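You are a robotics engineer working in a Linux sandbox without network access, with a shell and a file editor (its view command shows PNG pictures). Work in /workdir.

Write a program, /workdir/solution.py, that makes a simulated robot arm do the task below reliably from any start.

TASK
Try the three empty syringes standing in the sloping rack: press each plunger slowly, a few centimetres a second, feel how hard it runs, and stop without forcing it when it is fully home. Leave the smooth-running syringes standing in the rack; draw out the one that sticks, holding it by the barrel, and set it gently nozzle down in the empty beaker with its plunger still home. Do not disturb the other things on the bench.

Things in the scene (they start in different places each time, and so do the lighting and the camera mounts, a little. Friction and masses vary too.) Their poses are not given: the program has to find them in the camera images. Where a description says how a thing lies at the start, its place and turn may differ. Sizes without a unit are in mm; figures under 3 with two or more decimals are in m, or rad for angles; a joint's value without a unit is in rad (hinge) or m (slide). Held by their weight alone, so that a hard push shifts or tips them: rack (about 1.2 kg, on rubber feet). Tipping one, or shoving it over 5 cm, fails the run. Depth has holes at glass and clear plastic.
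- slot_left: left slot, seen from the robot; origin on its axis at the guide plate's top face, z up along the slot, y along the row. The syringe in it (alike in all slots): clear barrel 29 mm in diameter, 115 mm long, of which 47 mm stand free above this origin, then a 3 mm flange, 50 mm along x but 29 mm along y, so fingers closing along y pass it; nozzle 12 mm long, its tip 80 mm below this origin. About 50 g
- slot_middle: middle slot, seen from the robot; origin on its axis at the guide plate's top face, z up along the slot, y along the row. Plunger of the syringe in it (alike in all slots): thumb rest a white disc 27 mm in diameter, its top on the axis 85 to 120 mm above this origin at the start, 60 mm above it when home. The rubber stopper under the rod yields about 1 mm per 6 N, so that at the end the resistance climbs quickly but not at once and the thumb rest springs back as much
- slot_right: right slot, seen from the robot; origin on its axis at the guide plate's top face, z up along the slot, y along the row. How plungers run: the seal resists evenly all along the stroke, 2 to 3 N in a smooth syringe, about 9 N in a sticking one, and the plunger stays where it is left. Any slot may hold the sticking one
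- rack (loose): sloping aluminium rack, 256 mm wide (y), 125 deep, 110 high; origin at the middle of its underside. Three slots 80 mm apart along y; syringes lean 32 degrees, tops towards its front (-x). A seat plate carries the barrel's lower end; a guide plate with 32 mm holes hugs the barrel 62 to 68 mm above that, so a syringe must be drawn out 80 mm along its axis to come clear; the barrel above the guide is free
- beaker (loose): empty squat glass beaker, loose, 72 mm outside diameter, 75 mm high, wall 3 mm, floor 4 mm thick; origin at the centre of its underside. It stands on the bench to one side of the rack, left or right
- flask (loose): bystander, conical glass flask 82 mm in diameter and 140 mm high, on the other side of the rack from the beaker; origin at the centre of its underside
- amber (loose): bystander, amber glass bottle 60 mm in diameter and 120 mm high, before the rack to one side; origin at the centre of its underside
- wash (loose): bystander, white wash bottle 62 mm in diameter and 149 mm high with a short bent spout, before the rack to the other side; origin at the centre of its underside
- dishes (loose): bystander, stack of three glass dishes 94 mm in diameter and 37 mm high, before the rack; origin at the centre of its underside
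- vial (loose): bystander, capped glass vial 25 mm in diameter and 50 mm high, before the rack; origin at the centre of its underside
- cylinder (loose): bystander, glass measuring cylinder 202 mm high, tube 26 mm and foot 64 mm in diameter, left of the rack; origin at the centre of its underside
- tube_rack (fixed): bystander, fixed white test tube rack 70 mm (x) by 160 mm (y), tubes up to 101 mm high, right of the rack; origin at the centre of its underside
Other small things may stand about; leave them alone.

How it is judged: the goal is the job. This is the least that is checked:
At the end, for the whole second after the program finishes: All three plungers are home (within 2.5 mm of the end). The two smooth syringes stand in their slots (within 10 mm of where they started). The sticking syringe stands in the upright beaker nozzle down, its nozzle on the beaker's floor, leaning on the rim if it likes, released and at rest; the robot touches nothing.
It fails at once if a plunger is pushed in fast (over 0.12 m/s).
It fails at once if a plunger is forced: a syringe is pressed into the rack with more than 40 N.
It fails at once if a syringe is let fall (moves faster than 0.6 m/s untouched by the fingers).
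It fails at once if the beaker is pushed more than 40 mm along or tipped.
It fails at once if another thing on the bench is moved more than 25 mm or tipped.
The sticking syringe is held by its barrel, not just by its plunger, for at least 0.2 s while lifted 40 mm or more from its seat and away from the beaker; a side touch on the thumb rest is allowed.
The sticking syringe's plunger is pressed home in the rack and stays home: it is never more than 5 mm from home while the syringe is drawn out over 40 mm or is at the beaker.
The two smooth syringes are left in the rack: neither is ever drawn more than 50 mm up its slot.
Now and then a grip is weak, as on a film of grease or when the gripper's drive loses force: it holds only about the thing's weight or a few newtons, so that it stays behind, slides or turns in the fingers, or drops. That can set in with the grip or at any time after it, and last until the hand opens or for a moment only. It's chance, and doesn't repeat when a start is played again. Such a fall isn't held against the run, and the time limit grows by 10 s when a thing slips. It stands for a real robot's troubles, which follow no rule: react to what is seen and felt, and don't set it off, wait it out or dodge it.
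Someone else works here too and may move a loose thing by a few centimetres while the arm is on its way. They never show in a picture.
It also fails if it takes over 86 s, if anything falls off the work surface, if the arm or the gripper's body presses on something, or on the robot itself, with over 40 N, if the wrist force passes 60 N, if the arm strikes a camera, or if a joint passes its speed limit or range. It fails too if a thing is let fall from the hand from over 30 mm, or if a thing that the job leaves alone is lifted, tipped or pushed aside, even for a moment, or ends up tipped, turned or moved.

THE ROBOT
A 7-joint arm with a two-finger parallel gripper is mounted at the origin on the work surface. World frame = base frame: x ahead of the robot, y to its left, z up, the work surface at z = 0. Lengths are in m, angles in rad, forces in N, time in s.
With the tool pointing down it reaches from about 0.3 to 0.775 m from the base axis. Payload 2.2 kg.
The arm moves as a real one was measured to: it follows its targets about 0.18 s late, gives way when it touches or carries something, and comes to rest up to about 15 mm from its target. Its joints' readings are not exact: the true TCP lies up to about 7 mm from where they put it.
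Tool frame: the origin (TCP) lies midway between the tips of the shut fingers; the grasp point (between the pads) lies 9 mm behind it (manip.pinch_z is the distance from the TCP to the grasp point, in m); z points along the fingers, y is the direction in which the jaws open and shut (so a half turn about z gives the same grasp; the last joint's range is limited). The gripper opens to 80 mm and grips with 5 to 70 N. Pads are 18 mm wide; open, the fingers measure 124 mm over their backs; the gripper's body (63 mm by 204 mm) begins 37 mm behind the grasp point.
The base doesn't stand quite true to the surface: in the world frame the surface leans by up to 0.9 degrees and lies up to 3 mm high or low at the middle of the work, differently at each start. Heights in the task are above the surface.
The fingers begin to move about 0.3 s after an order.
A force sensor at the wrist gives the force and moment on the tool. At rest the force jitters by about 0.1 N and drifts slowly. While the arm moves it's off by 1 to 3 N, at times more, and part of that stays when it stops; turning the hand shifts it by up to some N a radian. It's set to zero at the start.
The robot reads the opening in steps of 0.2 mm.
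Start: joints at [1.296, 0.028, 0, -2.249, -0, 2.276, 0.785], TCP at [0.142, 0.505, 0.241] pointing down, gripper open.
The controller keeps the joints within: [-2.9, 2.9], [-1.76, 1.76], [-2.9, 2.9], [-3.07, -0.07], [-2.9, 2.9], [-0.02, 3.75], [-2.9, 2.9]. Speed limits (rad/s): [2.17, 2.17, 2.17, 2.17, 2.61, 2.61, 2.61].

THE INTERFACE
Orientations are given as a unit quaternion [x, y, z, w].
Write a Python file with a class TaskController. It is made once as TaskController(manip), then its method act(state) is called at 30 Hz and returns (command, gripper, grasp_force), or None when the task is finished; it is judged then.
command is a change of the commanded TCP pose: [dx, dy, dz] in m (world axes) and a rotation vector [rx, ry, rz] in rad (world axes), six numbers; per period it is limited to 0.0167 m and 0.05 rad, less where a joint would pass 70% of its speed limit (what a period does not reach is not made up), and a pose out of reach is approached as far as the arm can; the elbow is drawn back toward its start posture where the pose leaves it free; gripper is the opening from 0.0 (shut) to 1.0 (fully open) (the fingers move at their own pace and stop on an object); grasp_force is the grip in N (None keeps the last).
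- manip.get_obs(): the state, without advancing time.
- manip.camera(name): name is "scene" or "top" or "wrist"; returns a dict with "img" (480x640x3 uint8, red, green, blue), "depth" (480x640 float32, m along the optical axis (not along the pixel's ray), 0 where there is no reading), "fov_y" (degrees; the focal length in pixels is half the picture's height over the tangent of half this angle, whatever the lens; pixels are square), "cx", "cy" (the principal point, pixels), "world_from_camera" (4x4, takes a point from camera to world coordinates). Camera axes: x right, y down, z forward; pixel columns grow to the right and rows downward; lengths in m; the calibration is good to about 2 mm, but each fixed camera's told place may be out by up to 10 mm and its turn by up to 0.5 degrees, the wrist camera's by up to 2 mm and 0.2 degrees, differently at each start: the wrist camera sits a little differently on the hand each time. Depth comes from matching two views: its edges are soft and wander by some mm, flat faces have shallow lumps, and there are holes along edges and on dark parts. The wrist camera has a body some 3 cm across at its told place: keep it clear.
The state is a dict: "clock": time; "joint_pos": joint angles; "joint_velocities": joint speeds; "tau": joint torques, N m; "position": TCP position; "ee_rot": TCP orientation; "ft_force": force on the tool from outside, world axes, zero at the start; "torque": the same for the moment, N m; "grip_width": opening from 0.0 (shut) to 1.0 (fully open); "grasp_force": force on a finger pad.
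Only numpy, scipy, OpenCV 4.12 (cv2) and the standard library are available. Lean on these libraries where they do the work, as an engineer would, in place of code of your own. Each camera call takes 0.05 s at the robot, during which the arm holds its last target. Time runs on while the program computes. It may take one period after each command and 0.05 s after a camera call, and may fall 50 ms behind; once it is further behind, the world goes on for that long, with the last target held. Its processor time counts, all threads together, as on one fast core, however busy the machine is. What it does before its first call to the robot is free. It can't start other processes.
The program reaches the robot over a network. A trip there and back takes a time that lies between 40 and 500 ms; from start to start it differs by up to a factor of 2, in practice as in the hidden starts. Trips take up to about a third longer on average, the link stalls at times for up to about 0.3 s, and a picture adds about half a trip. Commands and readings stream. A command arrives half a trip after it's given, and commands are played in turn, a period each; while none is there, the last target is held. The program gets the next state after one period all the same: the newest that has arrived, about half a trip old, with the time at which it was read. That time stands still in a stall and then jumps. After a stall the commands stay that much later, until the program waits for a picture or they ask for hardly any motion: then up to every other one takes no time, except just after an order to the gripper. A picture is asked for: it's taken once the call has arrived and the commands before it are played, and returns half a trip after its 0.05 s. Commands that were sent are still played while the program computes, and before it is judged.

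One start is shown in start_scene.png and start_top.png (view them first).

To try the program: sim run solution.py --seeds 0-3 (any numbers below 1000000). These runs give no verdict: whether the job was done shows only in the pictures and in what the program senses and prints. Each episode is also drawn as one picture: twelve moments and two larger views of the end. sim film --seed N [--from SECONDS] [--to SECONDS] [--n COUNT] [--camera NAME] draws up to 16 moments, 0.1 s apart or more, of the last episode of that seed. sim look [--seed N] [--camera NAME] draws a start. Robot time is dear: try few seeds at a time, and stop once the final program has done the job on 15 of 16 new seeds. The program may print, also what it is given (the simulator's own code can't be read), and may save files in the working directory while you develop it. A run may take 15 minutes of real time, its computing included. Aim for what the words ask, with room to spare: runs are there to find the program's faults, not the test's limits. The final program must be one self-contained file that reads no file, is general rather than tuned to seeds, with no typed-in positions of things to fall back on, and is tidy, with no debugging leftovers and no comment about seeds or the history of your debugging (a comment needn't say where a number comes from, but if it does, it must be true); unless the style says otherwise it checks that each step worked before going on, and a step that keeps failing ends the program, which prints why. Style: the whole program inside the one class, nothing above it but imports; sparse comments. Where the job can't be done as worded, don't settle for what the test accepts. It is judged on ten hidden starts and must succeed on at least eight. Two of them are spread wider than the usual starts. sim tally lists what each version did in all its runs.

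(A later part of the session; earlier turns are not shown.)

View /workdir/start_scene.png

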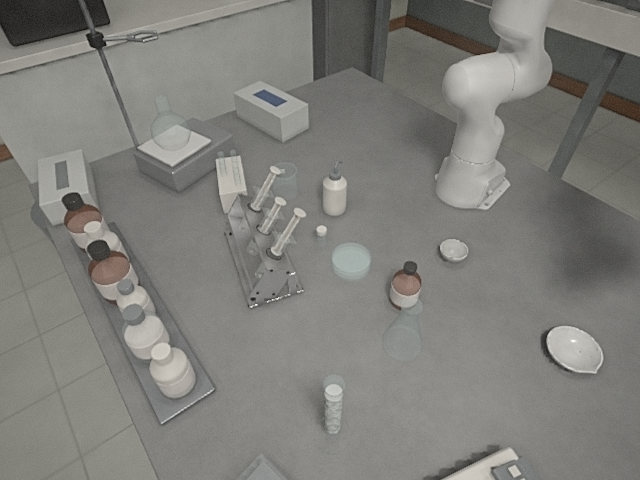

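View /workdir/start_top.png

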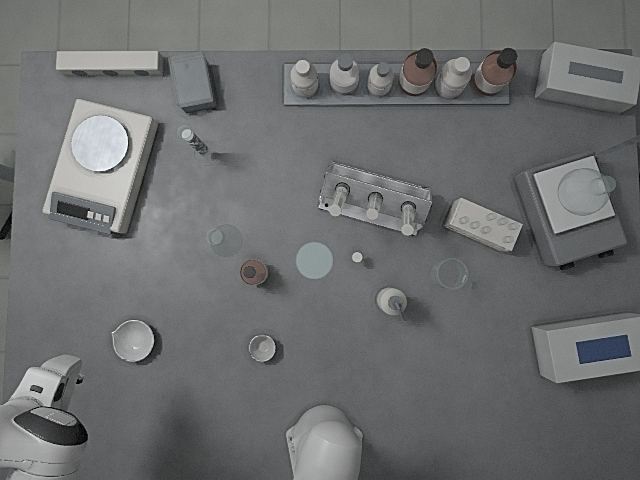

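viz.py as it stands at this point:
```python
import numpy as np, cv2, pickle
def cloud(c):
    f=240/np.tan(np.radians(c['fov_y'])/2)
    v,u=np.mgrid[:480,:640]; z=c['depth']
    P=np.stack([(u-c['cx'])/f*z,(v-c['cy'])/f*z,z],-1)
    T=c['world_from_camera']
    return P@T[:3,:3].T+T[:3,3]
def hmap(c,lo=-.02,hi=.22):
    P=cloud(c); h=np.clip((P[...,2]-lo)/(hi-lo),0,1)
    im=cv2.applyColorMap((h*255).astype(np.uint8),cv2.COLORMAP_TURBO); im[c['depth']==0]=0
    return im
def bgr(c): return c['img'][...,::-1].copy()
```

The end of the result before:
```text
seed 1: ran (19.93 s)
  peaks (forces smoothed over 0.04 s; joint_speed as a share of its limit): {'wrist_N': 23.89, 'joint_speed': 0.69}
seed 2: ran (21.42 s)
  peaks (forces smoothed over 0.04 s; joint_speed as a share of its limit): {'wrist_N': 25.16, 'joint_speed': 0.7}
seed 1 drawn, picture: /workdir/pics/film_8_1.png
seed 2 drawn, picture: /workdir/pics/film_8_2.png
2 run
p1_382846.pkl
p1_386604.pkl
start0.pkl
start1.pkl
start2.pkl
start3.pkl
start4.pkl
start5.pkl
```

```bash
cd /workdir; cat >> viz.py <<'E'
def plot(series,w=1500,h=230):
    ims=[]
    for name,t,Y in series:
        Y=np.asarray(Y).reshape(len(t),-1); im=np.full((h,w,3),255,np.uint8); lo,hi=Y.min(),Y.max()+1e-9
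        X=(t-t[0])/(t[-1]-t[0])*(w-60)+55
        for s in range(int(np.ceil(t[0])),int(t[-1])+1):
            x=int((s-t[0])/(t[-1]-t[0])*(w-60)+55); cv2.line(im,(x,0),(x,h),(225,)*3); cv2.putText(im,str(s),(x,h-2),0,.35,(0,0,0))
        for v in np.linspace(lo,hi,6):
            y=int(h-14-(v-lo)/(hi-lo)*(h-26)); cv2.line(im,(50,y),(w,y),(225,)*3); cv2.putText(im,'%.1f'%v,(0,y+3),0,.4,(0,0,0))
        for k in range(Y.shape[1]):
            cv2.polylines(im,[np.c_[X,h-14-(Y[:,k]-lo)/(hi-lo)*(h-26)].astype(np.int32)],False,[(0,0,255),(0,160,0),(255,0,0),(0,0,0),(0,180,220),(200,0,200),(200,200,0)][k],1,cv2.LINE_AA)
        cv2.putText(im,name,(70,14),0,.5,(0,0,0)); ims.append(im)
    return np.vstack(ims)
E
cat > t2.py <<'E'
from viz import *
from scipy.spatial.transform import Rotation as Rot
for f,o in (('386604','a'),('382846','b')):
    log,pics=pickle.load(open(f'data/p1_{f}.pkl','rb'))
    t=np.array([l[0]['clock'] for l in log]);p=np.array([l[0]['position'] for l in log]);c=np.array([l[1] for l in log])
    R=Rot.from_quat([l[0]['ee_rot'] for l in log]);Rc=Rot.from_quat([l[2] for l in log]);F=np.array([l[0]['ft_force'] for l in log])
    Rf=Rc[-1].inv()
    cv2.imwrite(o+'.png',plot([('err tool mm',t,np.clip(Rf.apply(p-c)*1e3,-25,25)),('rot err deg',t,np.clip(np.degrees(Rf.apply((R*Rc.inv()).as_rotvec())),-5,5)),('F tool',t,Rf.apply(F)),('q',t,[l[0]['joint_pos'] for l in log]),('pos',t,np.clip(Rf.apply(p-c[-1])*1e3,-100,100)),('dt',t,np.diff(t,prepend=0)*30)]))
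    if o=='a':
        ims=[np.vstack([bgr(c),hmap(c)]) for n,c,_,_ in pics[1:]]
        cv2.imwrite('c.png',np.vstack([np.hstack(ims[:3]),np.hstack(ims[3:])]))
    for n,c,s,k in pics[1:2]:
        T=np.eye(4);T[:3,:3]=Rot.from_quat(s['ee_rot']).as_matrix();T[:3,3]=s['position'];print(np.round(np.linalg.inv(T)@c['world_from_camera'],4),c.keys())
E
python3 t2.py
```

View /workdir/a.png

View /workdir/b.png

View /workdir/c.png

```text
[[ 1.000e-04 -9.421e-01 -3.354e-01  7.310e-02]
 [ 1.000e+00  0.000e+00  1.000e-04 -1.010e-02]
 [-1.000e-04 -3.354e-01  9.421e-01 -9.110e-02]
 [ 0.000e+00  0.000e+00  0.000e+00  1.000e+00]] dict_keys(['img', 'depth', 'fov_y', 'cx', 'cy', 'world_from_camera'])
[[ 2.300e-03 -9.421e-01 -3.354e-01  7.300e-02]
 [ 1.000e+00  2.200e-03  6.000e-04 -1.010e-02]
 [ 1.000e-04 -3.354e-01  9.421e-01 -9.110e-02]
 [ 0.000e+00  0.000e+00  0.000e+00  1.000e+00]] dict_keys(['img', 'depth', 'fov_y', 'cx', 'cy', 'world_from_camera'])
```

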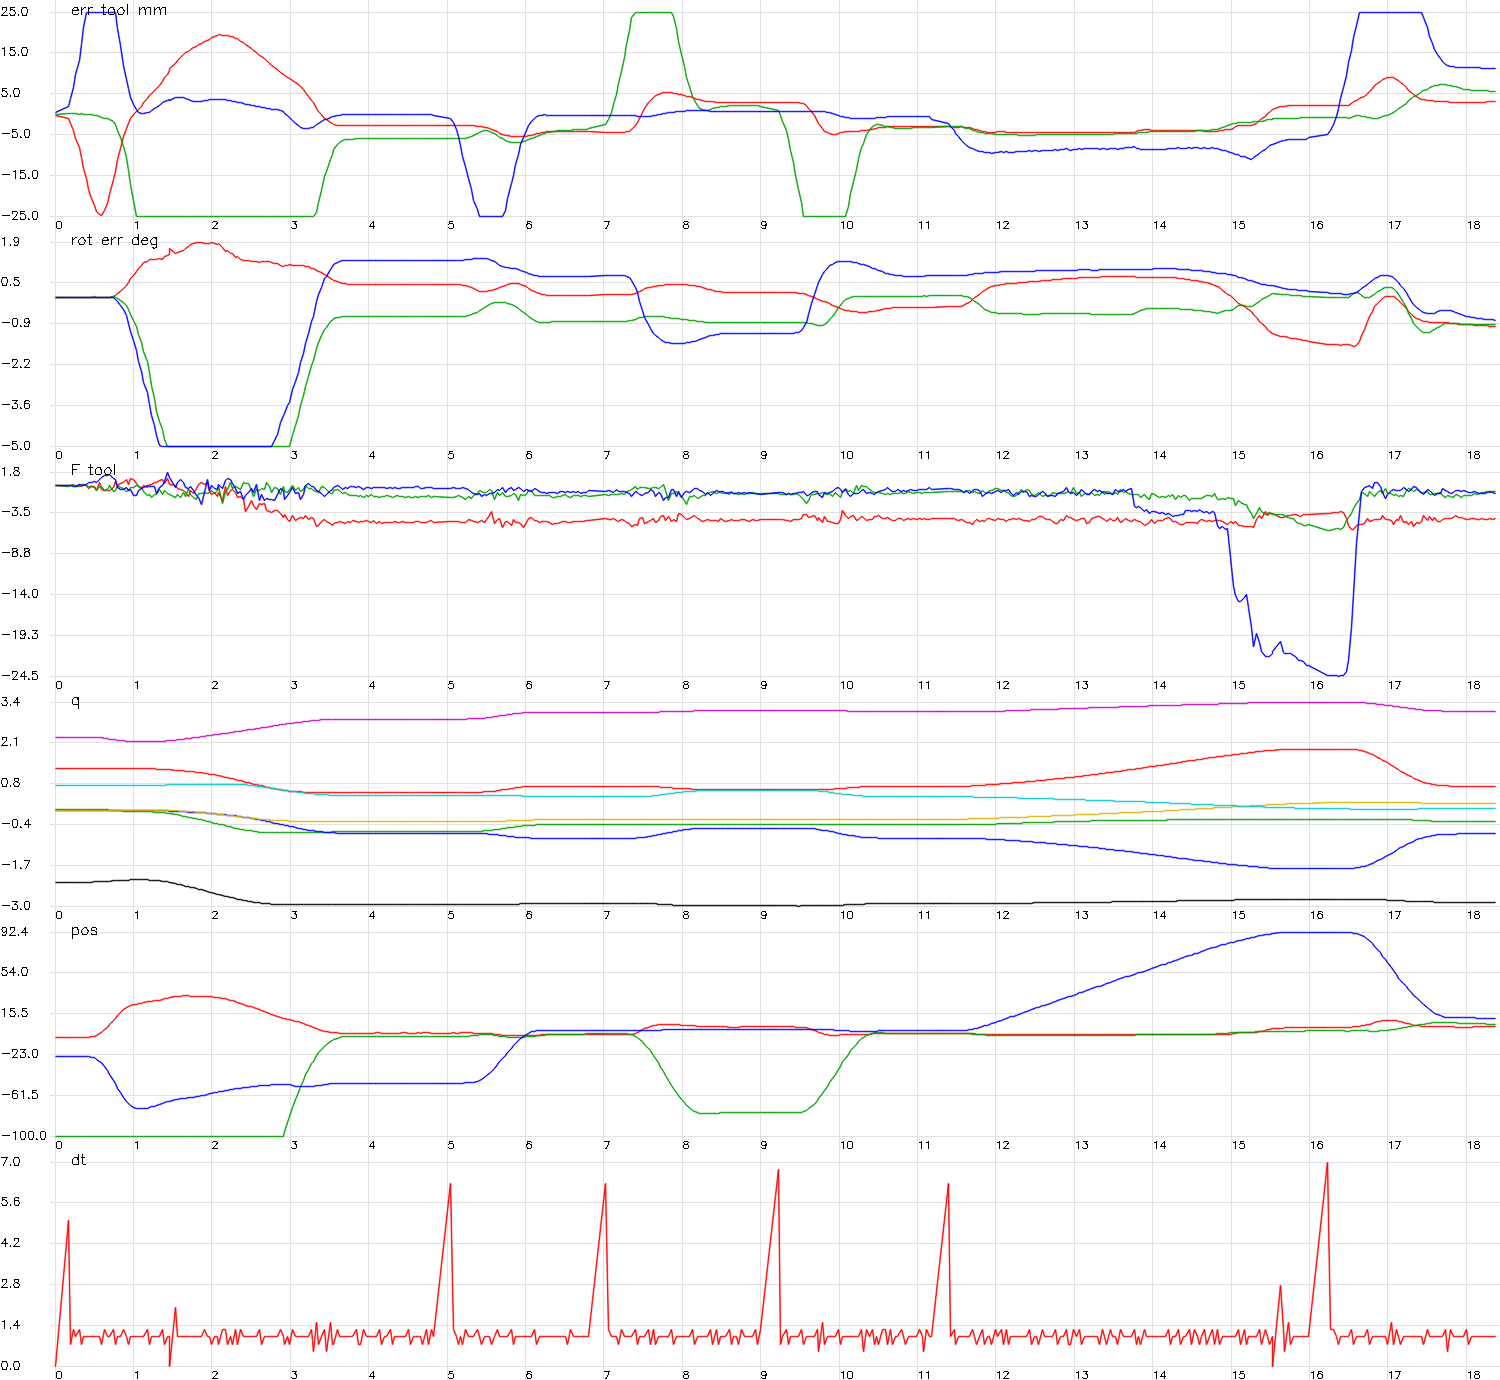

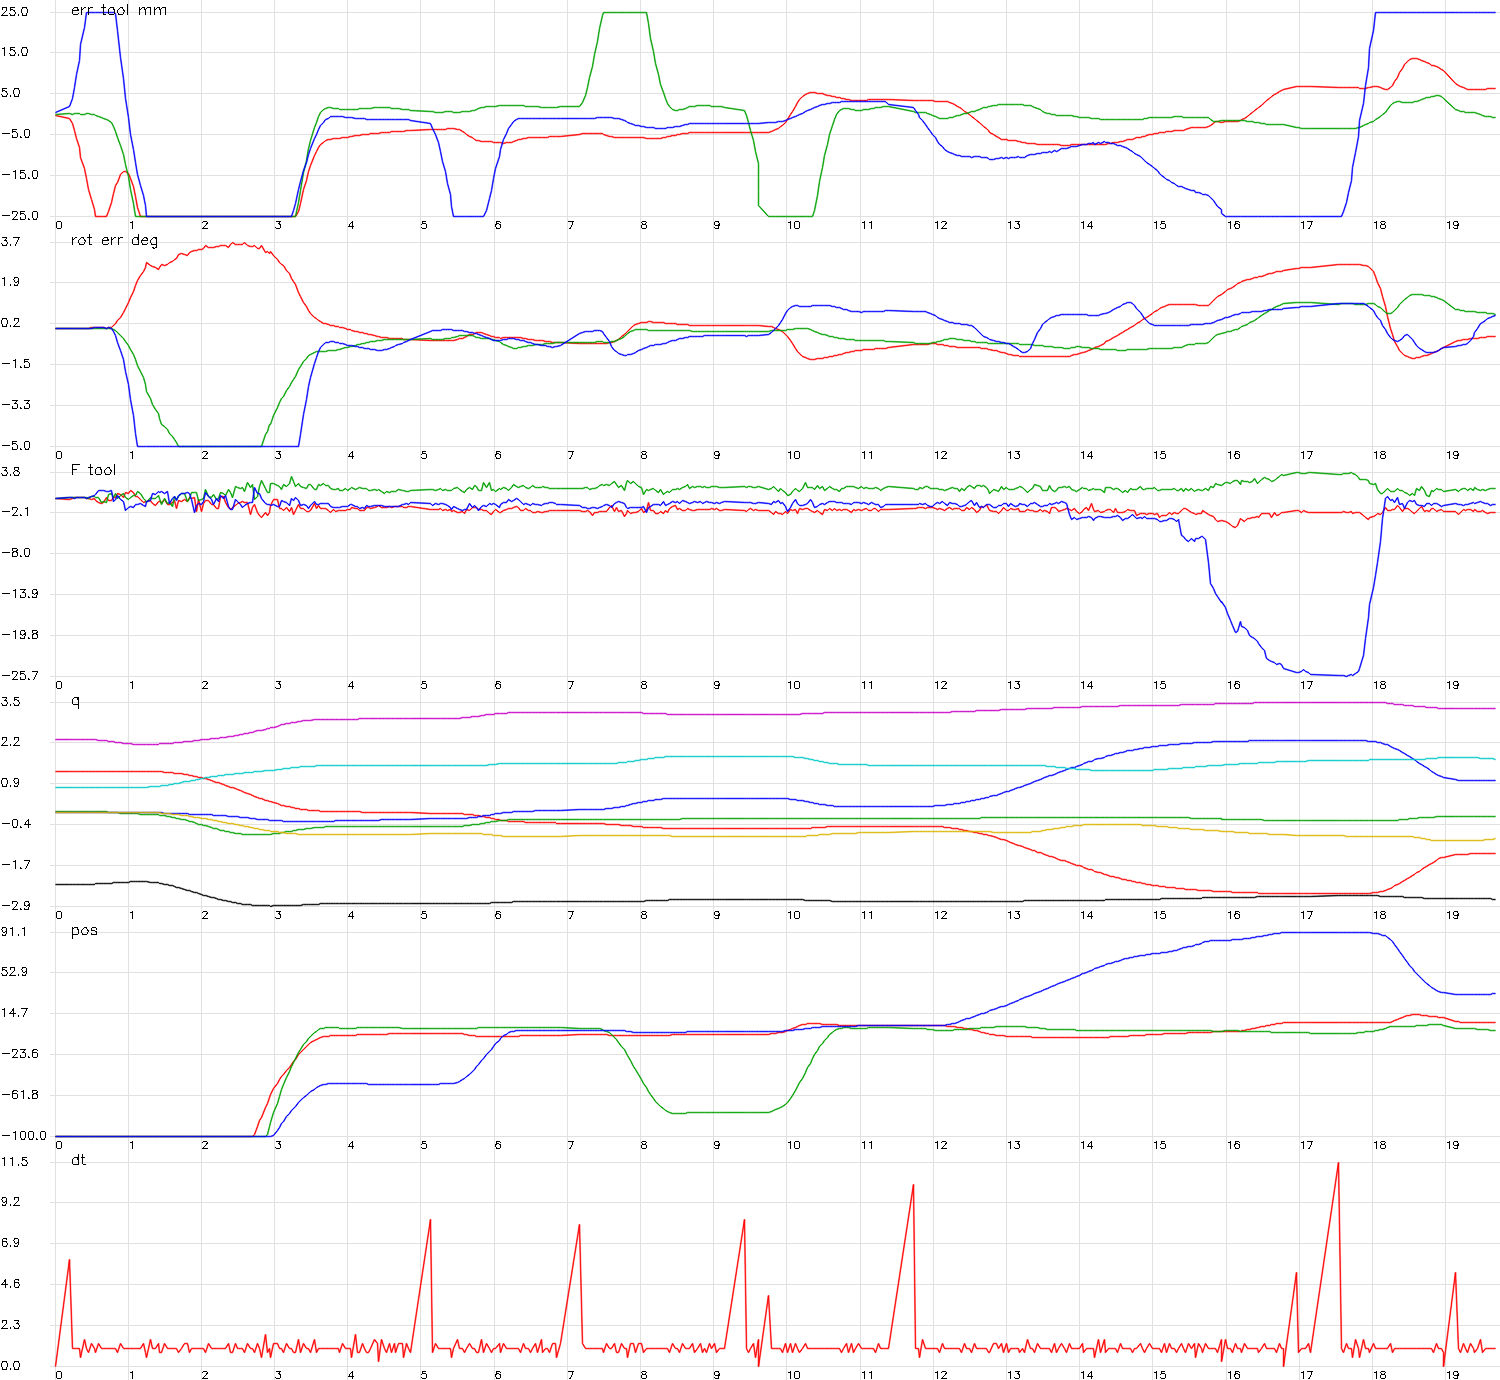

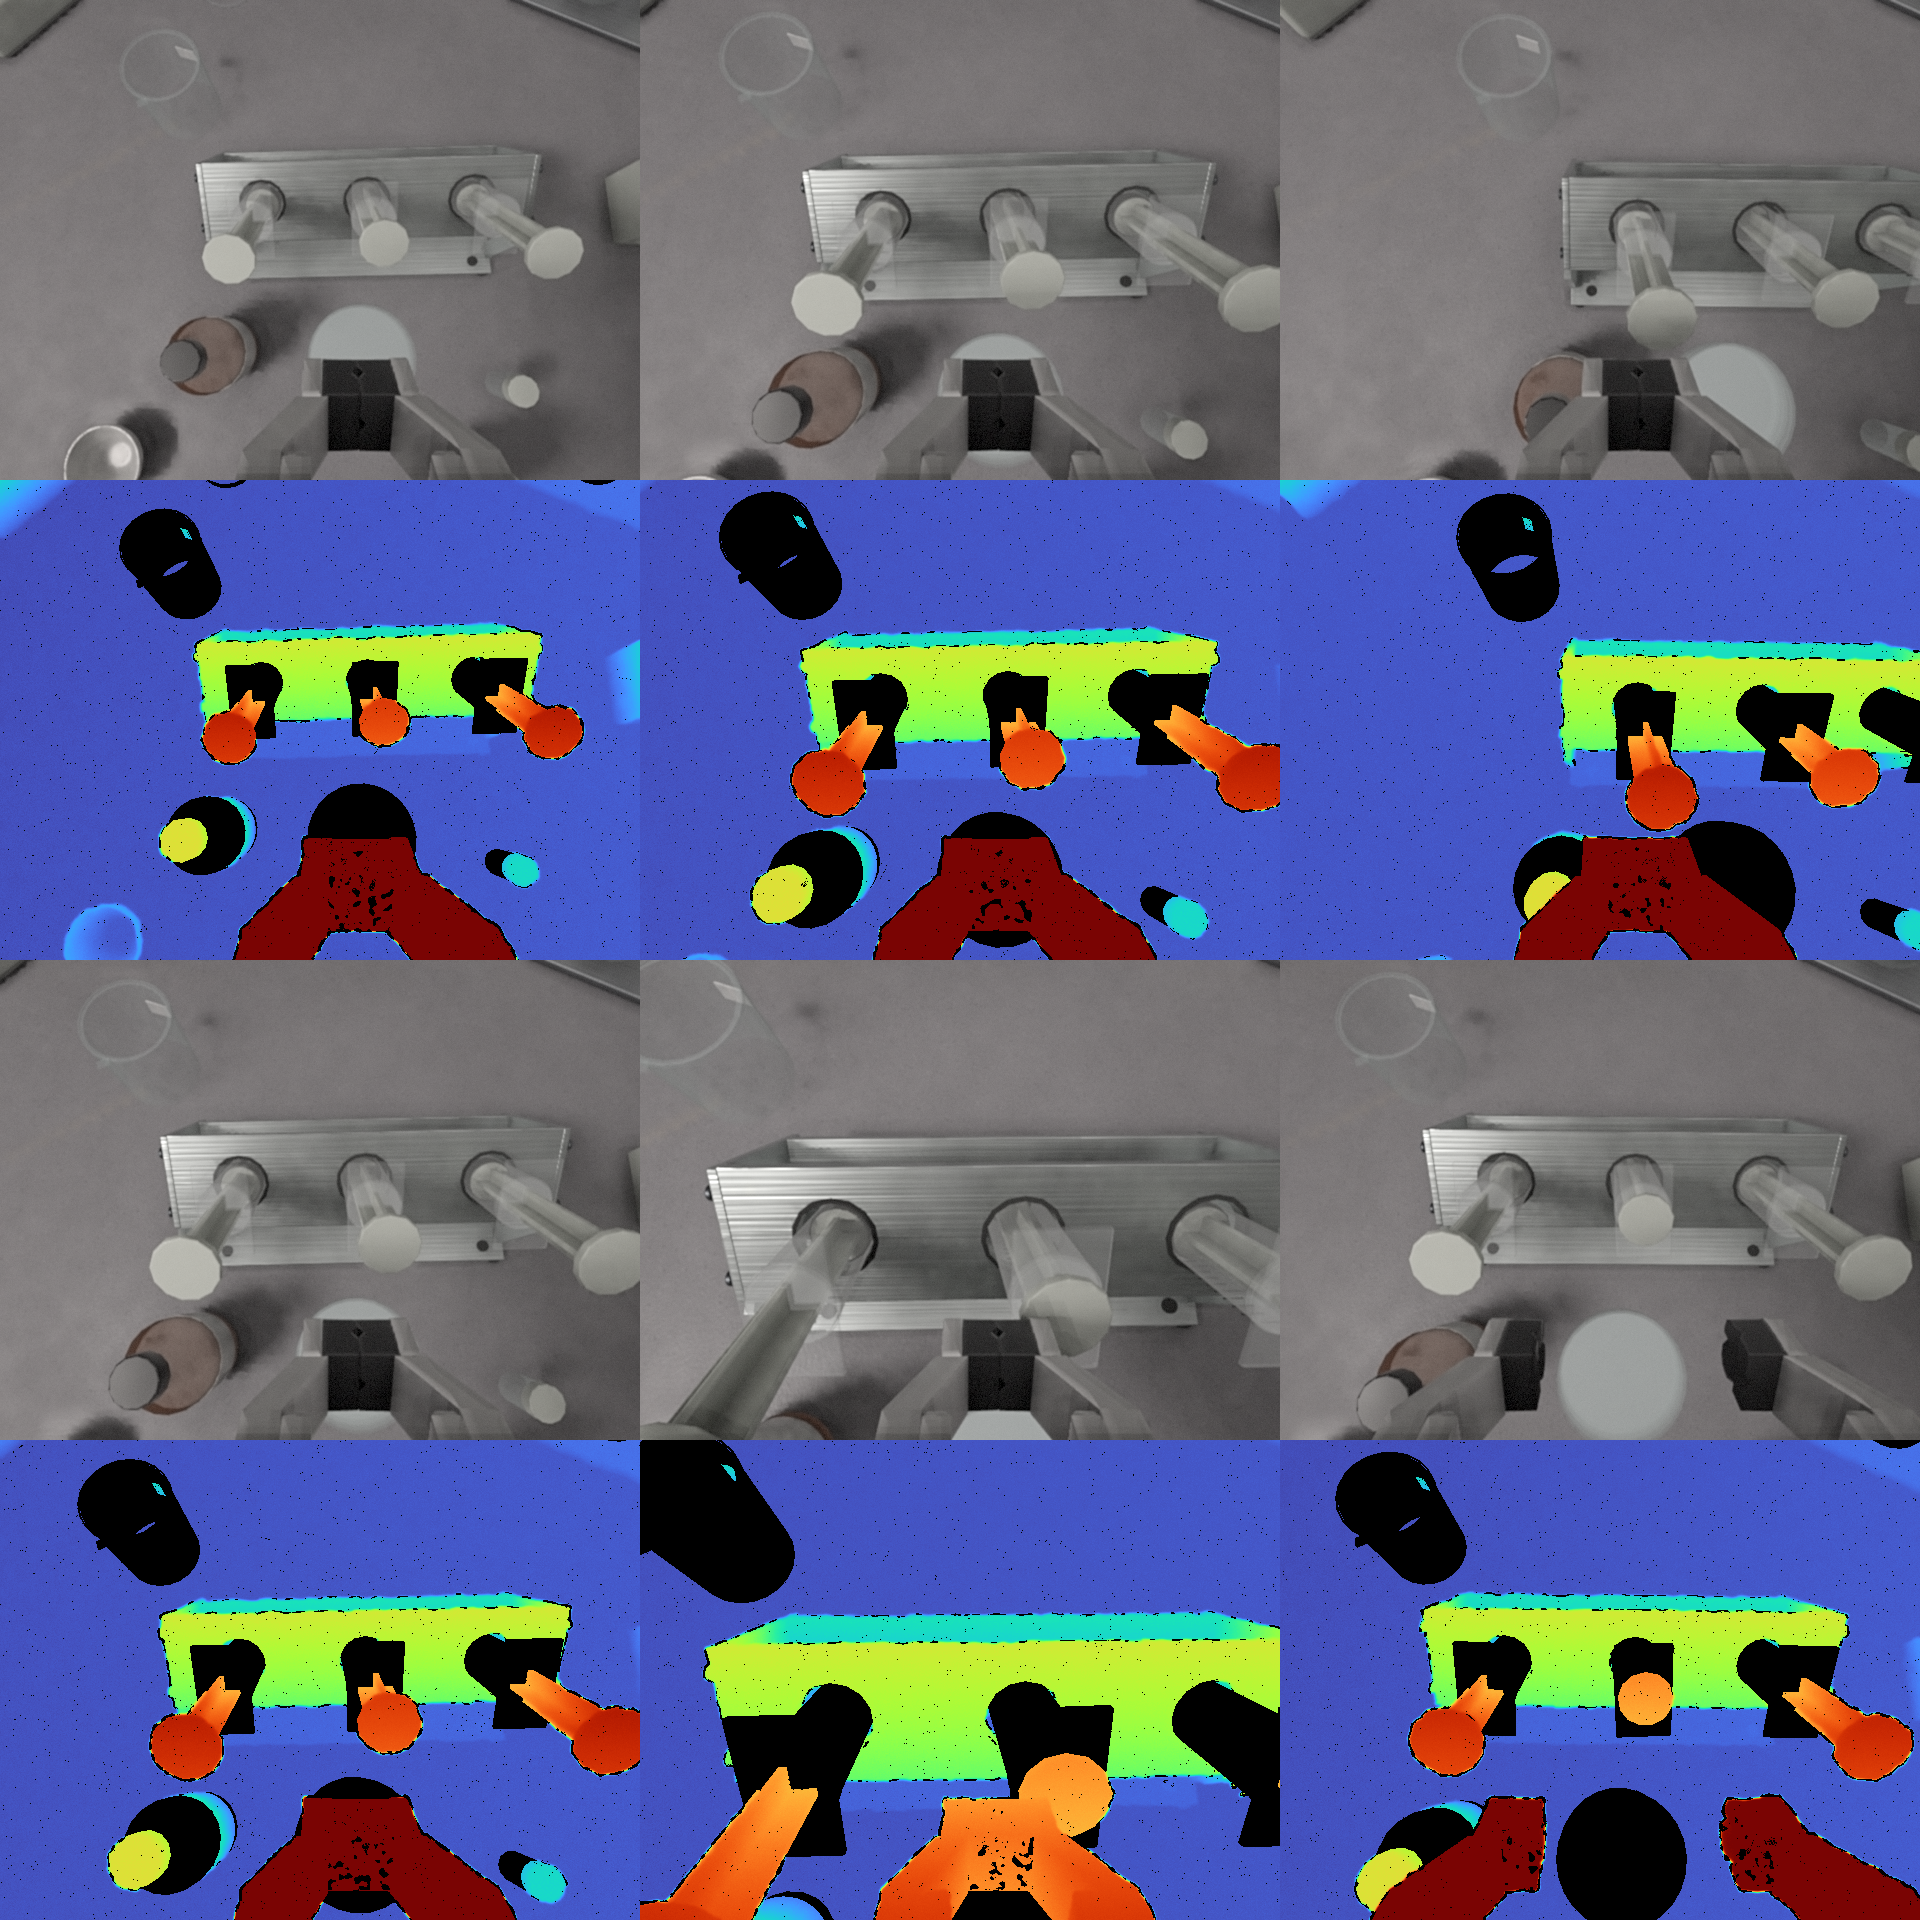

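```bash
cd /workdir; cat > solution.py <<'E'
from collections import deque
from types import SimpleNamespace

import cv2
import numpy as np
from scipy.spatial.transform import Rotation as Rot


class TaskController:
    """Presses three plungers home by feel and stands the sticking syringe in the beaker."""

    class Failed(Exception):
        pass

    DT = 1 / 30
    UP = np.array([0.0, 0.0, 1.0])
    NAMES = ("right", "middle", "left")
    LEAN = np.radians(32)
    PITCH = 0.080
    PLATE_HEIGHT = 0.097      # slot origin above the bench
    HOME = 0.060              # thumb rest above the slot origin
    LENGTH = 0.140            # nozzle tip to thumb rest, plunger home
    BARREL = 0.029
    TIP_EDGE = 0.008          # TCP to the fingertips' edge, which meets the sloping thumb rest
    NEIGHBOUR_MAX = 0.095     # a taller neighbour would meet the gripper's body
    HOVER = 0.022
    GRIP_BELOW = 0.026        # grasp point below the thumb rest
    GRIP_OPEN = 0.7
    GRIP_FORCE = 35.0
    SET_LEAN = np.radians(20)

    def __init__(self, manip):
        self.manip = manip
        self.job = self.run()
        self.state = None
        self.stale = 0
        self.opening = 1.0
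        self.lag = 0.3
        self.picture_times = []
        self.history = deque(maxlen=45)
        self.forces = deque(maxlen=30)
        self.table = None

    def act(self, state):
        if self.state is None:
            self.ref_p, self.ref_r = np.array(state["position"]), Rot.from_quat(state["ee_rot"])
        fresh = self.state is None or state["clock"] > self.state["clock"]
        self.stale = 0 if fresh else self.stale + 1
        self.state = state
        self.pos, self.rot = np.array(state["position"]), Rot.from_quat(state["ee_rot"])
        self.width = 0.08 * state["grip_width"]
        if fresh:
            self.forces.append(np.array(state["ft_force"]))
        try:
            return next(self.job), self.opening, self.GRIP_FORCE
        except StopIteration:
            return None
        except self.Failed as why:
            self.say(f"giving up: {why}")
            return None

    def say(self, text):
        print(f"[{self.state['clock']:5.1f} s] {text}")

    def force(self, samples=3):
        return np.median(list(self.forces)[-samples:], axis=0)

    # Motion

    def step(self, p=None, r=None, soft=None):
        """One period towards a reference pose, trimming the arm's error except along `soft`."""
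        while self.stale > 1:
            yield np.zeros(6)
        p = self.ref_p if p is None else p
        r = self.ref_r if r is None else r
        command = np.r_[p - self.ref_p, (r * self.ref_r.inv()).as_rotvec()]
        self.ref_p, self.ref_r = p, r
        now = self.state["clock"]
        self.history.append((now, p, r))
        due = [h for h in self.history if abs(now - h[0] - self.lag) < 0.1]
        if due and not self.stale:
            _, due_p, due_r = min(due, key=lambda h: np.linalg.norm(h[1] - self.pos))
            error, turn = due_p - self.pos, (due_r * self.rot.inv()).as_rotvec()
            if soft is not None:
                error -= soft * (error @ soft)
            speed = np.linalg.norm(due[-1][1] - due[0][1]) / 0.2
            speed += (due[-1][2] * due[0][2].inv()).magnitude()
            gain = 0.6 / self.lag * self.DT / (1 + (speed / 0.08) ** 2)
            command += gain * np.r_[np.clip(error, -0.01, 0.01), np.clip(turn, -0.03, 0.03)]
        yield command

    def wait(self, seconds, soft=None):
        for _ in range(round(seconds / self.DT)):
            yield from self.step(soft=soft)

    def move(self, *points, r=None, speed=0.25, until=None):
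        """Glide through the points, rounding the corners; the hand turns on the last leg."""
        p0, r0 = self.ref_p, self.ref_r
        turn = np.zeros(3) if r is None else (r * r0.inv()).as_rotvec()
        legs = np.diff([p0, *points], axis=0)
        spans = 0.3 + np.linalg.norm(legs, axis=1) / speed
        spans[-1] = max(spans[-1], 0.3 + np.linalg.norm(turn) / 0.7)
        starts = np.r_[0, np.cumsum(0.7 * spans[:-1])]
        for t in np.arange(self.DT, max(starts + spans) + self.DT, self.DT):
            u = np.clip((t - starts) / spans, 0, 1)
            u = u * u * (3 - 2 * u)
            yield from self.step(p0 + u @ legs, Rot.from_rotvec(turn * u[-1]) * r0)
            if until and until():
                return False
        return True

    def settle(self, tolerance=0.002, patience=1.5):
        yield from self.wait(self.lag)
        for _ in range(round(patience / self.DT)):
            if np.linalg.norm(self.pos - self.ref_p) < tolerance:
                return
            yield from self.step()
        if np.linalg.norm(self.pos - self.ref_p) > 0.02:
            raise self.Failed("the arm does not reach its target")

    def in_flight(self):
        """Motion that is ordered but not yet seen in the readings."""
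        then = self.state["clock"] - self.lag
        return self.ref_p - min(self.history, key=lambda h: abs(h[0] - then))[1]

    @staticmethod
    def hand(yaw, tilt=0.0):
        return Rot.from_euler("ZYX", [yaw, tilt, np.pi])

    # Vision

    def look(self, name="wrist"):
        before = self.manip.get_obs()["clock"]
        shot = self.manip.camera(name)
        state = self.manip.get_obs()
        self.picture_times.append(state["clock"] - before)
        trip = (np.percentile(self.picture_times, 30) - 0.05) / 1.5
        self.lag = 0.2 + float(np.clip(trip, 0.04, 0.6))
        return self.unproject(shot, state)

    def unproject(self, shot, state):
        depth, pose = shot["depth"], np.asarray(shot["world_from_camera"])
        f = depth.shape[0] / 2 / np.tan(np.radians(shot["fov_y"]) / 2)
        v, u = np.mgrid[:depth.shape[0]:2, :depth.shape[1]:2]
        z = depth[::2, ::2]
        local = np.stack([(u - shot["cx"]) / f * z, (v - shot["cy"]) / f * z, z], -1)[z > 0]
        points = local @ pose[:3, :3].T + pose[:3, 3]
        p, r = np.array(state["position"]), Rot.from_quat(state["ee_rot"])
        tool = (points - p) @ r.as_matrix()
        own = (tool[:, 2] < 0.004) & (abs(tool[:, 0]) < 0.02)
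        own &= abs(tool[:, 1]) < 0.04 * state["grip_width"] + 0.035
        lens = np.array([[f, 0, shot["cx"]], [0, f, shot["cy"]], [0, 0, 1]])
        return SimpleNamespace(img=shot["img"], depth=depth, points=points[~own], p=p, r=r, f=f,
                               eye=pose[:3, 3], matrix=lens @ np.linalg.inv(pose)[:3])

    @staticmethod
    def project(view, points):
        q = points @ view.matrix[:, :3].T + view.matrix[:, 3]
        return q[..., :2] / q[..., 2:], q[..., 2]

    def fit_table(self, view):
        q = view.points[::5]
        q = q[(abs(q[:, 2]) < 0.04) & (q[:, 0] > 0.15) & (q[:, 0] < 0.8) & (abs(q[:, 1]) < 0.5)]
        if len(q) < 300:
            raise self.Failed("the bench is not in view")
        a = np.c_[q[:, :2], np.ones(len(q))]
        keep = abs(q[:, 2] - np.median(q[:, 2])) < 0.012
        for tolerance in (0.006, 0.004, 0.003):
            plane = np.linalg.lstsq(a[keep], q[keep, 2], rcond=None)[0]
            keep = abs(a @ plane - q[:, 2]) < tolerance
        return plane

    @staticmethod
    def height(points, table):
        return points[..., 2] - points[..., :2] @ table[:2] - table[2]

    @staticmethod
    def densest(values, width):
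        """Centre and count of the window of this width that holds most values."""
        values = np.sort(values)
        ends = np.searchsorted(values, values + width)
        i = np.argmax(ends - np.arange(len(values)))
        return (values[i] + values[ends[i] - 1]) / 2, ends[i] - i

    def find_plate(self, view, table):
        """The rack's frame (at the middle slot) from its sloping guide plate."""
        q = view.points
        q = q[(abs(self.height(q, table) - self.PLATE_HEIGHT) < 0.012)
              & (q[:, 0] > 0.25) & (q[:, 0] < 0.78) & (abs(q[:, 1]) < 0.38)]
        if len(q) < 150:
            return None
        q = q[::len(q) // 2500 + 1]
        level = Rot.from_rotvec([table[1], -table[0], 0])

        def axes(yaw):
            return (level * Rot.from_euler("ZY", [yaw, -self.LEAN])).as_matrix()

        yaw = max(np.radians(np.arange(-70, 71, 2)),
                  key=lambda a: self.densest(q @ axes(a)[:, 2], 0.005)[1])
        for _ in range(3):
            local = q @ axes(yaw)
            z = self.densest(local[:, 2], 0.005)[0]
            flat = local[abs(local[:, 2] - z) < 0.003]
            y = self.densest(flat[:, 1], 0.25)[0]
            flat = flat[abs(flat[:, 1] - y) < 0.135]
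            slope = np.polyfit(flat[:, 1], flat[:, 2], 1)[0]
            frame = axes(yaw)
            yaw += slope / np.sin(self.LEAN)
        ends = np.percentile(flat[:, 1], [1, 99])
        origin = frame @ [0, ends.mean(), np.median(flat[:, 2])]
        origin += frame[:, 0] * (self.PLATE_HEIGHT - self.height(origin, table)) / np.sin(self.LEAN)
        return SimpleNamespace(origin=origin, frame=frame, axis=frame[:, 2], yaw=yaw,
                               length=ends[1] - ends[0])

    def find_thumb_rest(self, view, rack, slot):
        """Centre of the top of the disc above the slot's origin, or None."""
        local = (view.points - slot) @ rack.frame
        local = local[(np.hypot(local[:, 0], local[:, 1]) < 0.028) & (abs(local[:, 2] - 0.095) < 0.045)]
        if len(local) < 60:
            return None
        z = self.densest(local[:, 2], 0.003)[0]
        top = local[abs(local[:, 2] - z) < 0.002]
        top = top[np.linalg.norm(top[:, :2] - np.median(top[:, :2], axis=0), axis=1) < 0.018]
        if len(top) < 50:
            return None
        low, high = np.percentile(top[:, :2], [2, 98], axis=0)
        if np.any(abs(high - low - 0.0245) > 0.005):
            return None
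        return slot + rack.frame @ np.r_[(low + high) / 2, np.median(top[:, 2])]

    def find_beaker(self, view, table, near=None):
        """The glass wall leaves a hole in the depth; the bench shows through the mouth."""
        holes = cv2.medianBlur((view.depth == 0).astype(np.uint8), 3).astype(np.float32)
        if near is None:
            cell, corner, size = 0.002, np.array([0.1, -0.55]), (350, 550)
        else:
            cell, corner, size = 0.001, near[:2] - 0.11, (220, 220)

        def layer(image, h):
            plane = np.array([[cell, 0, corner[0]], [0, cell, corner[1]],
                              [cell * table[0], cell * table[1], corner @ table[:2] + table[2] + h],
                              [0, 0, 1]])
            return cv2.warpPerspective(image, view.matrix @ plane, size,
                                       flags=cv2.INTER_LINEAR | cv2.WARP_INVERSE_MAP)

        def share(image, inner, outer):
            n = int(outer / cell) + 1
            radius = cell * np.hypot(*np.mgrid[-n:n + 1, -n:n + 1])
            kernel = ((radius >= inner) & (radius <= outer)).astype(np.float32)
            return cv2.filter2D(image, -1, kernel / kernel.sum(), borderType=cv2.BORDER_CONSTANT)

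        layers = [layer(holes, h) for h in (0.005, 0.038, 0.074)]
        wall = np.mean([share(a, 0.033, 0.036) for a in layers], axis=0)
        around = np.mean([share(a, 0.037, 0.041) for a in layers], axis=0)
        score = wall - 0.5 * around
        if near is None:
            score -= share(layers[1], 0, 0.010)
        _, best, _, (i, j) = cv2.minMaxLoc(score)
        self.dbg = (best, wall[j, i], around[j, i], score)
        if wall[j, i] < 0.75 or around[j, i] > 0.8:
            return None
        xy = corner + cell * np.array([i, j])
        return np.r_[xy, xy @ table[:2] + table[2]]

    # The job

    def survey(self):
        """Look at the whole rack from above its front and measure every plunger."""
        for _ in range(3):
            ahead = np.array([np.cos(self.rack.yaw), np.sin(self.rack.yaw), 0])
            spot = self.rack.origin - 0.085 * ahead + 0.16 * self.UP
            route = [spot] if self.ref_p[2] > 0.235 else [self.ref_p + 0.05 * self.rack.axis, spot]
            yield from self.move(*route, r=self.hand(self.rack.yaw))
            yield from self.wait(self.lag)
            view = self.look()
            self.table = self.fit_table(view)
            rack = self.find_plate(view, self.table)
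            if rack is None:
                continue
            self.rack = rack
            self.slots = [rack.origin + rack.frame[:, 1] * self.PITCH * k for k in (-1, 0, 1)]
            self.rests = [self.find_thumb_rest(view, rack, slot) for slot in self.slots]
            if rack.length > 0.22 and sum(rest is not None for rest in self.rests) >= self.in_rack:
                return
        raise self.Failed("the rack and its plungers cannot be made out")

    def out(self, k):
        """How far the thumb rest stands above its slot."""
        return (self.rests[k] - self.slots[k]) @ self.rack.axis

    def level(self, p, k):
        return (p - self.slots[k]) @ self.rack.axis

    def hover(self, k):
        """Bring the fingertips just above a thumb rest and measure it afresh."""
        for _ in range(3):
            r, axis = self.hand(self.rack.yaw), self.rack.axis
            spot = self.rests[k] + self.HOVER * axis - r.apply([self.TIP_EDGE, 0, 0])
            here = int(np.argmin([abs((self.ref_p - s) @ self.rack.frame[:, 1]) for s in self.slots]))
            clear = max(self.out(i) for i in range(min(k, here), max(k, here) + 1)) + self.HOVER
            rise, drop = clear - self.level(self.ref_p, k), clear - self.out(k) - self.HOVER
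            route = [self.ref_p + rise * axis] if rise > 0.008 else []
            route += [spot + drop * axis] if drop > 0.008 else []
            yield from self.move(*route, spot, r=r, speed=0.18)
            yield from self.settle(0.004, 0.5)
            view = self.look()
            rack = self.find_plate(view, self.table)
            rest = self.find_thumb_rest(view, self.rack, self.slots[k])
            if rack and rest is not None and np.linalg.norm(rest - self.rests[k]) < 0.007:
                self.slots[k] = self.slots[k] + axis * ((rack.origin - self.slots[k]) @ rack.axis)
                self.rests[k] = rest
                return
            self.say("the rack is not where it was, looking again")
            yield from self.survey()
        raise self.Failed(f"cannot line up with the {self.NAMES[k]} syringe")

    def press(self, k, stop=None):
        """Press a plunger home, or only down to `stop`; returns the forces felt along the stroke."""
        yield from self.hover(k)
        axis, top = self.rack.axis, self.out(k)
        edge = self.ref_r.apply([self.TIP_EDGE, 0, 0])
        line = self.rests[k] - top * axis - edge
        free, running, speed = [self.force(8) @ axis], [], 0.0
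        while True:
            level = (self.pos - line) @ axis
            coming = level + self.in_flight() @ axis
            load = self.force() @ axis - np.median(free)
            if level > top + 0.005:
                free = free[-10:] + [self.forces[-1] @ axis]
            elif self.HOME + 0.004 < level < top - 0.004:
                running.append(load)
            usual = np.median(running) if len(running) > 3 else 9.0
            home = level < self.HOME + 0.006 and load > usual + 5
            if home or load > 20 or coming < (stop or self.HOME - 0.015):
                break
            wanted = 0.028 if coming > self.HOME + 0.002 else 0.008
            speed = min(wanted, speed + 0.005)
            aside = line - self.ref_p - axis * ((line - self.ref_p) @ axis)
            yield from self.step(self.ref_p - axis * speed * self.DT + 0.25 * aside, soft=axis)
        if stop:
            yield from self.wait(0.2, soft=axis)
        self.say(f"{self.NAMES[k]}: from {top * 1e3:.0f} to {level * 1e3:.0f} mm, runs at "
                 f"{usual:.1f} N, ends at {load:.1f} N")
        self.rests[k] = line + edge + axis * (self.HOME if home else max(self.HOME, stop or level))
        for _ in range(5):
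            yield from self.step(self.ref_p + 0.002 * axis, soft=axis)
        return running

    def try_plungers(self):
        """Press all three home; returns the slot of the one that sticks."""
        felt = [[], [], []]
        pending = [0, 1, 2]
        for _ in range(3):
            for _ in range(6):
                if not pending:
                    break
                ready = [k for k in pending
                         if all(self.out(i) < self.NEIGHBOUR_MAX for i in (k - 1, k + 1) if 0 <= i < 3)]
                if not ready:
                    felt[1] += yield from self.press(1, stop=0.087)
                    continue
                k = min(ready, key=lambda i: (i == 1 and len(pending) == 3,
                                              np.linalg.norm(self.rests[i] - self.ref_p)))
                felt[k] += yield from self.press(k)
                pending.remove(k)
            yield from self.survey()
            self.say("thumb rests at " + ", ".join(f"{self.out(k) * 1e3:.1f}" for k in range(3)) + " mm")
            pending = [k for k in range(3) if self.out(k) > self.HOME + 0.002]
            if not pending:
                break
        else:
            raise self.Failed("a plunger will not go home")
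        drag = [np.median(f) if f else 0.0 for f in felt]
        order = np.argsort(drag)
        if drag[order[2]] - drag[order[1]] < 2:
            raise self.Failed(f"no plunger runs clearly harder than the others: {np.round(drag, 1)} N")
        self.say(f"the {self.NAMES[order[2]]} syringe sticks")
        return int(order[2])

    def grip(self):
        self.opening = 0.0
        widths = deque(maxlen=6)
        for _ in range(75):
            yield from self.step()
            widths.append(self.width)
            if not self.stale and self.width < 0.04 and len(widths) == 6 and np.ptp(widths) < 0.0005:
                break
        return abs(self.width - self.BARREL) < 0.002

    def release(self):
        self.opening = self.GRIP_OPEN
        for _ in range(75):
            yield from self.step()
            if self.width > 0.08 * self.GRIP_OPEN - 0.004:
                return
        raise self.Failed("the gripper does not open")

    def draw(self, k):
        self.opening = self.GRIP_OPEN
        yield from self.hover(k)
        axis = self.rack.axis
        grasp = self.rests[k] - self.GRIP_BELOW * axis - self.manip.pinch_z * self.UP
        yield from self.move(grasp, speed=0.06)
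        yield from self.settle(0.0015)
        ok = yield from self.grip()
        self.say(f"grip {ok} {self.width} {self.state['grasp_force']}")
        self.look()
        yield from self.move(self.ref_p + 0.05 * axis, speed=0.05)
        yield from self.wait(self.lag)
        self.look()
        yield from self.move(self.ref_p + 0.055 * axis, speed=0.06)
        yield from self.wait(self.lag)
        self.look()

    def run(self):
        view = self.look("top")
        table = self.fit_table(view)
        self.rack = self.find_plate(view, table)
        self.beaker = self.find_beaker(view, table)
        if self.rack is None or self.beaker is None:
            raise self.Failed("the rack or the beaker is not in the top picture")
        self.opening, self.in_rack = 0.0, 3
        yield from self.survey()
        k = yield from self.try_plungers()
        yield from self.draw(k)
        u = self.ref_r.inv().apply(self.rack.axis)
        tip = np.array([0, 0, -self.manip.pinch_z]) - u * (self.LENGTH - self.GRIP_BELOW)
        r = self.hand(np.arctan2(self.beaker[1], self.beaker[0]), self.LEAN - self.SET_LEAN)

        def spot(h):
            return self.beaker + (0.042 + h) * self.UP - r.apply(tip + u * 0.038 / np.cos(self.SET_LEAN))
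        yield from self.move(self.ref_p + 0.06 * self.UP, spot(0.17), r=r, speed=0.18)
        yield from self.wait(self.lag)
        self.look(); self.look("scene")
        yield from self.move(spot(0.10))
        yield from self.wait(self.lag)
        view = self.look()
        b = self.find_beaker(view, self.fit_table(view), self.beaker)
        self.say(f"{b} {self.beaker} {self.dbg[:3]}")
        self.beaker = b
        yield from self.move(spot(0.085))
        yield from self.settle()
        self.look()
        yield from self.move(spot(0.012), speed=0.07)
        yield from self.wait(self.lag)
        f0 = self.force(6)
        while self.force()[2] - f0[2] < 2.5 and self.pos[2] > spot(-0.006)[2]:
            yield from self.step(self.ref_p - self.UP * 0.008 * self.DT, soft=self.UP)
        self.say(f"down {self.pos - spot(0)}")
        self.look()
        yield from self.release()
        yield from self.move(self.ref_p + 0.08 * self.UP)
        yield from self.wait(self.lag)
        self.look()
E
cat > t3.py <<'E'
from viz import *
import time
from solution import TaskController as T
np.set_printoptions(precision=4,suppress=True)
c=T(None)
for i in range(6):
    d=pickle.load(open(f'data/start{i}.pkl','rb'));t=time.time()
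    v=c.unproject(d['top'],d['st']);tb=c.fit_table(v);r=c.find_plate(v,tb);b=c.find_beaker(v,tb)
    s=c.dbg[3].copy();j,k=np.unravel_index(s.argmax(),s.shape);s[max(j-20,0):j+20,max(k-20,0):k+20]=0
    print(r.origin,np.degrees(r.yaw),r.length,b,np.array(c.dbg[:3]),s.max(),time.time()-t)
for f in ('386604','382846'):
    log,pics=pickle.load(open(f'data/p1_{f}.pkl','rb'))
    for n,sh,st,_ in pics[1:]:
        v=c.unproject(sh,st);tb=c.fit_table(v);r=c.find_plate(v,tb)
        sl=[r.origin+r.frame[:,1]*.08*k for k in (-1,0,1)]
        print(tb,r.origin,round(np.degrees(r.yaw),2),round(r.length,3),[None if (x:=c.find_thumb_rest(v,r,s)) is None else np.round((x-s)@r.frame*1e3,1) for s in sl])
E
python3 t3.py
```

```text
[0.5424 0.0904 0.109 ] -11.490911326328089 0.24046647231902216 [0.336  0.31   0.0148] [0.5702 0.8477 0.5552] 0.2655998 0.07625508308410645
[0.4938 0.0663 0.096 ] 28.402147320032697 0.24206816104142723 [ 0.53   0.294 -0.   ] [0.6243 0.896  0.5432] 0.26920426 0.06977725028991699
[ 0.5302 -0.0883  0.0976] -16.2115517500684 0.24854131005919863 [0.36   0.292  0.0042] [0.5489 0.8195 0.5412] 0.26472926 0.06578969955444336
[0.4688 0.0672 0.0978] 17.832471801561653 0.23956185846646685 [ 0.518  -0.19    0.0018] [0.5709 0.8391 0.5363] 0.27459002 0.06815552711486816
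[0.5009 0.0696 0.0914] -3.507512706593788 0.23959376908386454 [ 0.39   -0.298  -0.0037] [0.612 0.874 0.524] 0.26622036 0.06675100326538086
[ 0.5226 -0.0085  0.09  ] 4.025410822696733 0.23999363504331667 [ 0.444  -0.228  -0.0098] [0.6273 0.8901 0.5255] 0.27213663 0.06881356239318848
[ 0.0023 -0.0066  0.0021] [0.5056 0.0523 0.0999] 29.26 0.25 [array([  0.4,   0.8, 113.2]), array([ 1.2,  0.7, 93.9]), array([  0.7,  -0.4, 110.9])]
[ 0.0022 -0.0044  0.002 ] [0.5035 0.056  0.0998] 29.26 0.246 [array([  0.9,   0.1, 112.9]), array([ 1.1, -1.9, 93.9]), array([  0.5,  -3. , 111. ])]
[ 0.0022 -0.0008  0.0025] [0.4971 0.0693 0.1005] 29.4 0.221 [None, array([  1.4, -14.8,  93.8]), array([  0.8, -15.6, 110.9])]
[ 0.0022 -0.0043  0.002 ] [0.5037 0.0557 0.0999] 29.3 0.247 [array([  0.9,  -0.3, 112.9]), array([ 1.1, -1.4, 93.9]), array([  0.7,  -2.6, 110.9])]
[ 0.0019 -0.0043  0.0017] [0.5064 0.0646 0.0994] 28.89 0.231 [None, None, None]
[ 0.0016 -0.0074  0.0023] [0.5105 0.0573 0.0997] 28.79 0.246 [array([  1.2,  -2.1, 105.8]), array([ 1. , -2.3, 59.9]), array([  1. ,  -3.8, 103.8])]
[ 0.0161  0.0054 -0.0057] [ 0.5233 -0.0905  0.0993] -16.01 0.249 [array([  0.7,   0.5, 113.2]), array([ 0.4,  0.6, 95.8]), array([  0.1,  -0.6, 106.1])]
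[ 0.0142  0.008  -0.0054] [ 0.5223 -0.0893  0.0983] -15.84 0.251 [array([  0.1,   1.3, 113.2]), array([ 0.5,  0.3, 95.9]), array([  0.3,  -0.9, 106. ])]
[ 0.0135  0.0094 -0.0054] [ 0.525  -0.0805  0.098 ] -15.84 0.234 [None, array([ 0.3, -7.9, 95.7]), array([  0.2,  -8.6, 106. ])]
[ 0.0146  0.0071 -0.0056] [ 0.5223 -0.0901  0.0984] -15.89 0.251 [array([  0.5,   1.5, 113.1]), array([ 0.4,  0.8, 95.8]), array([  0.3,  -0.2, 106. ])]
[ 0.0099  0.0127 -0.0042] [ 0.5336 -0.0859  0.097 ] -16.06 0.238 [None, None, None]
[ 0.0118  0.0098 -0.005 ] [ 0.5334 -0.0895  0.0974] -16.11 0.247 [array([  0.8,  -0.4, 101.1]), array([ 0.4, -1.7, 59.8]), array([  0.5,  -2.4, 106. ])]
```

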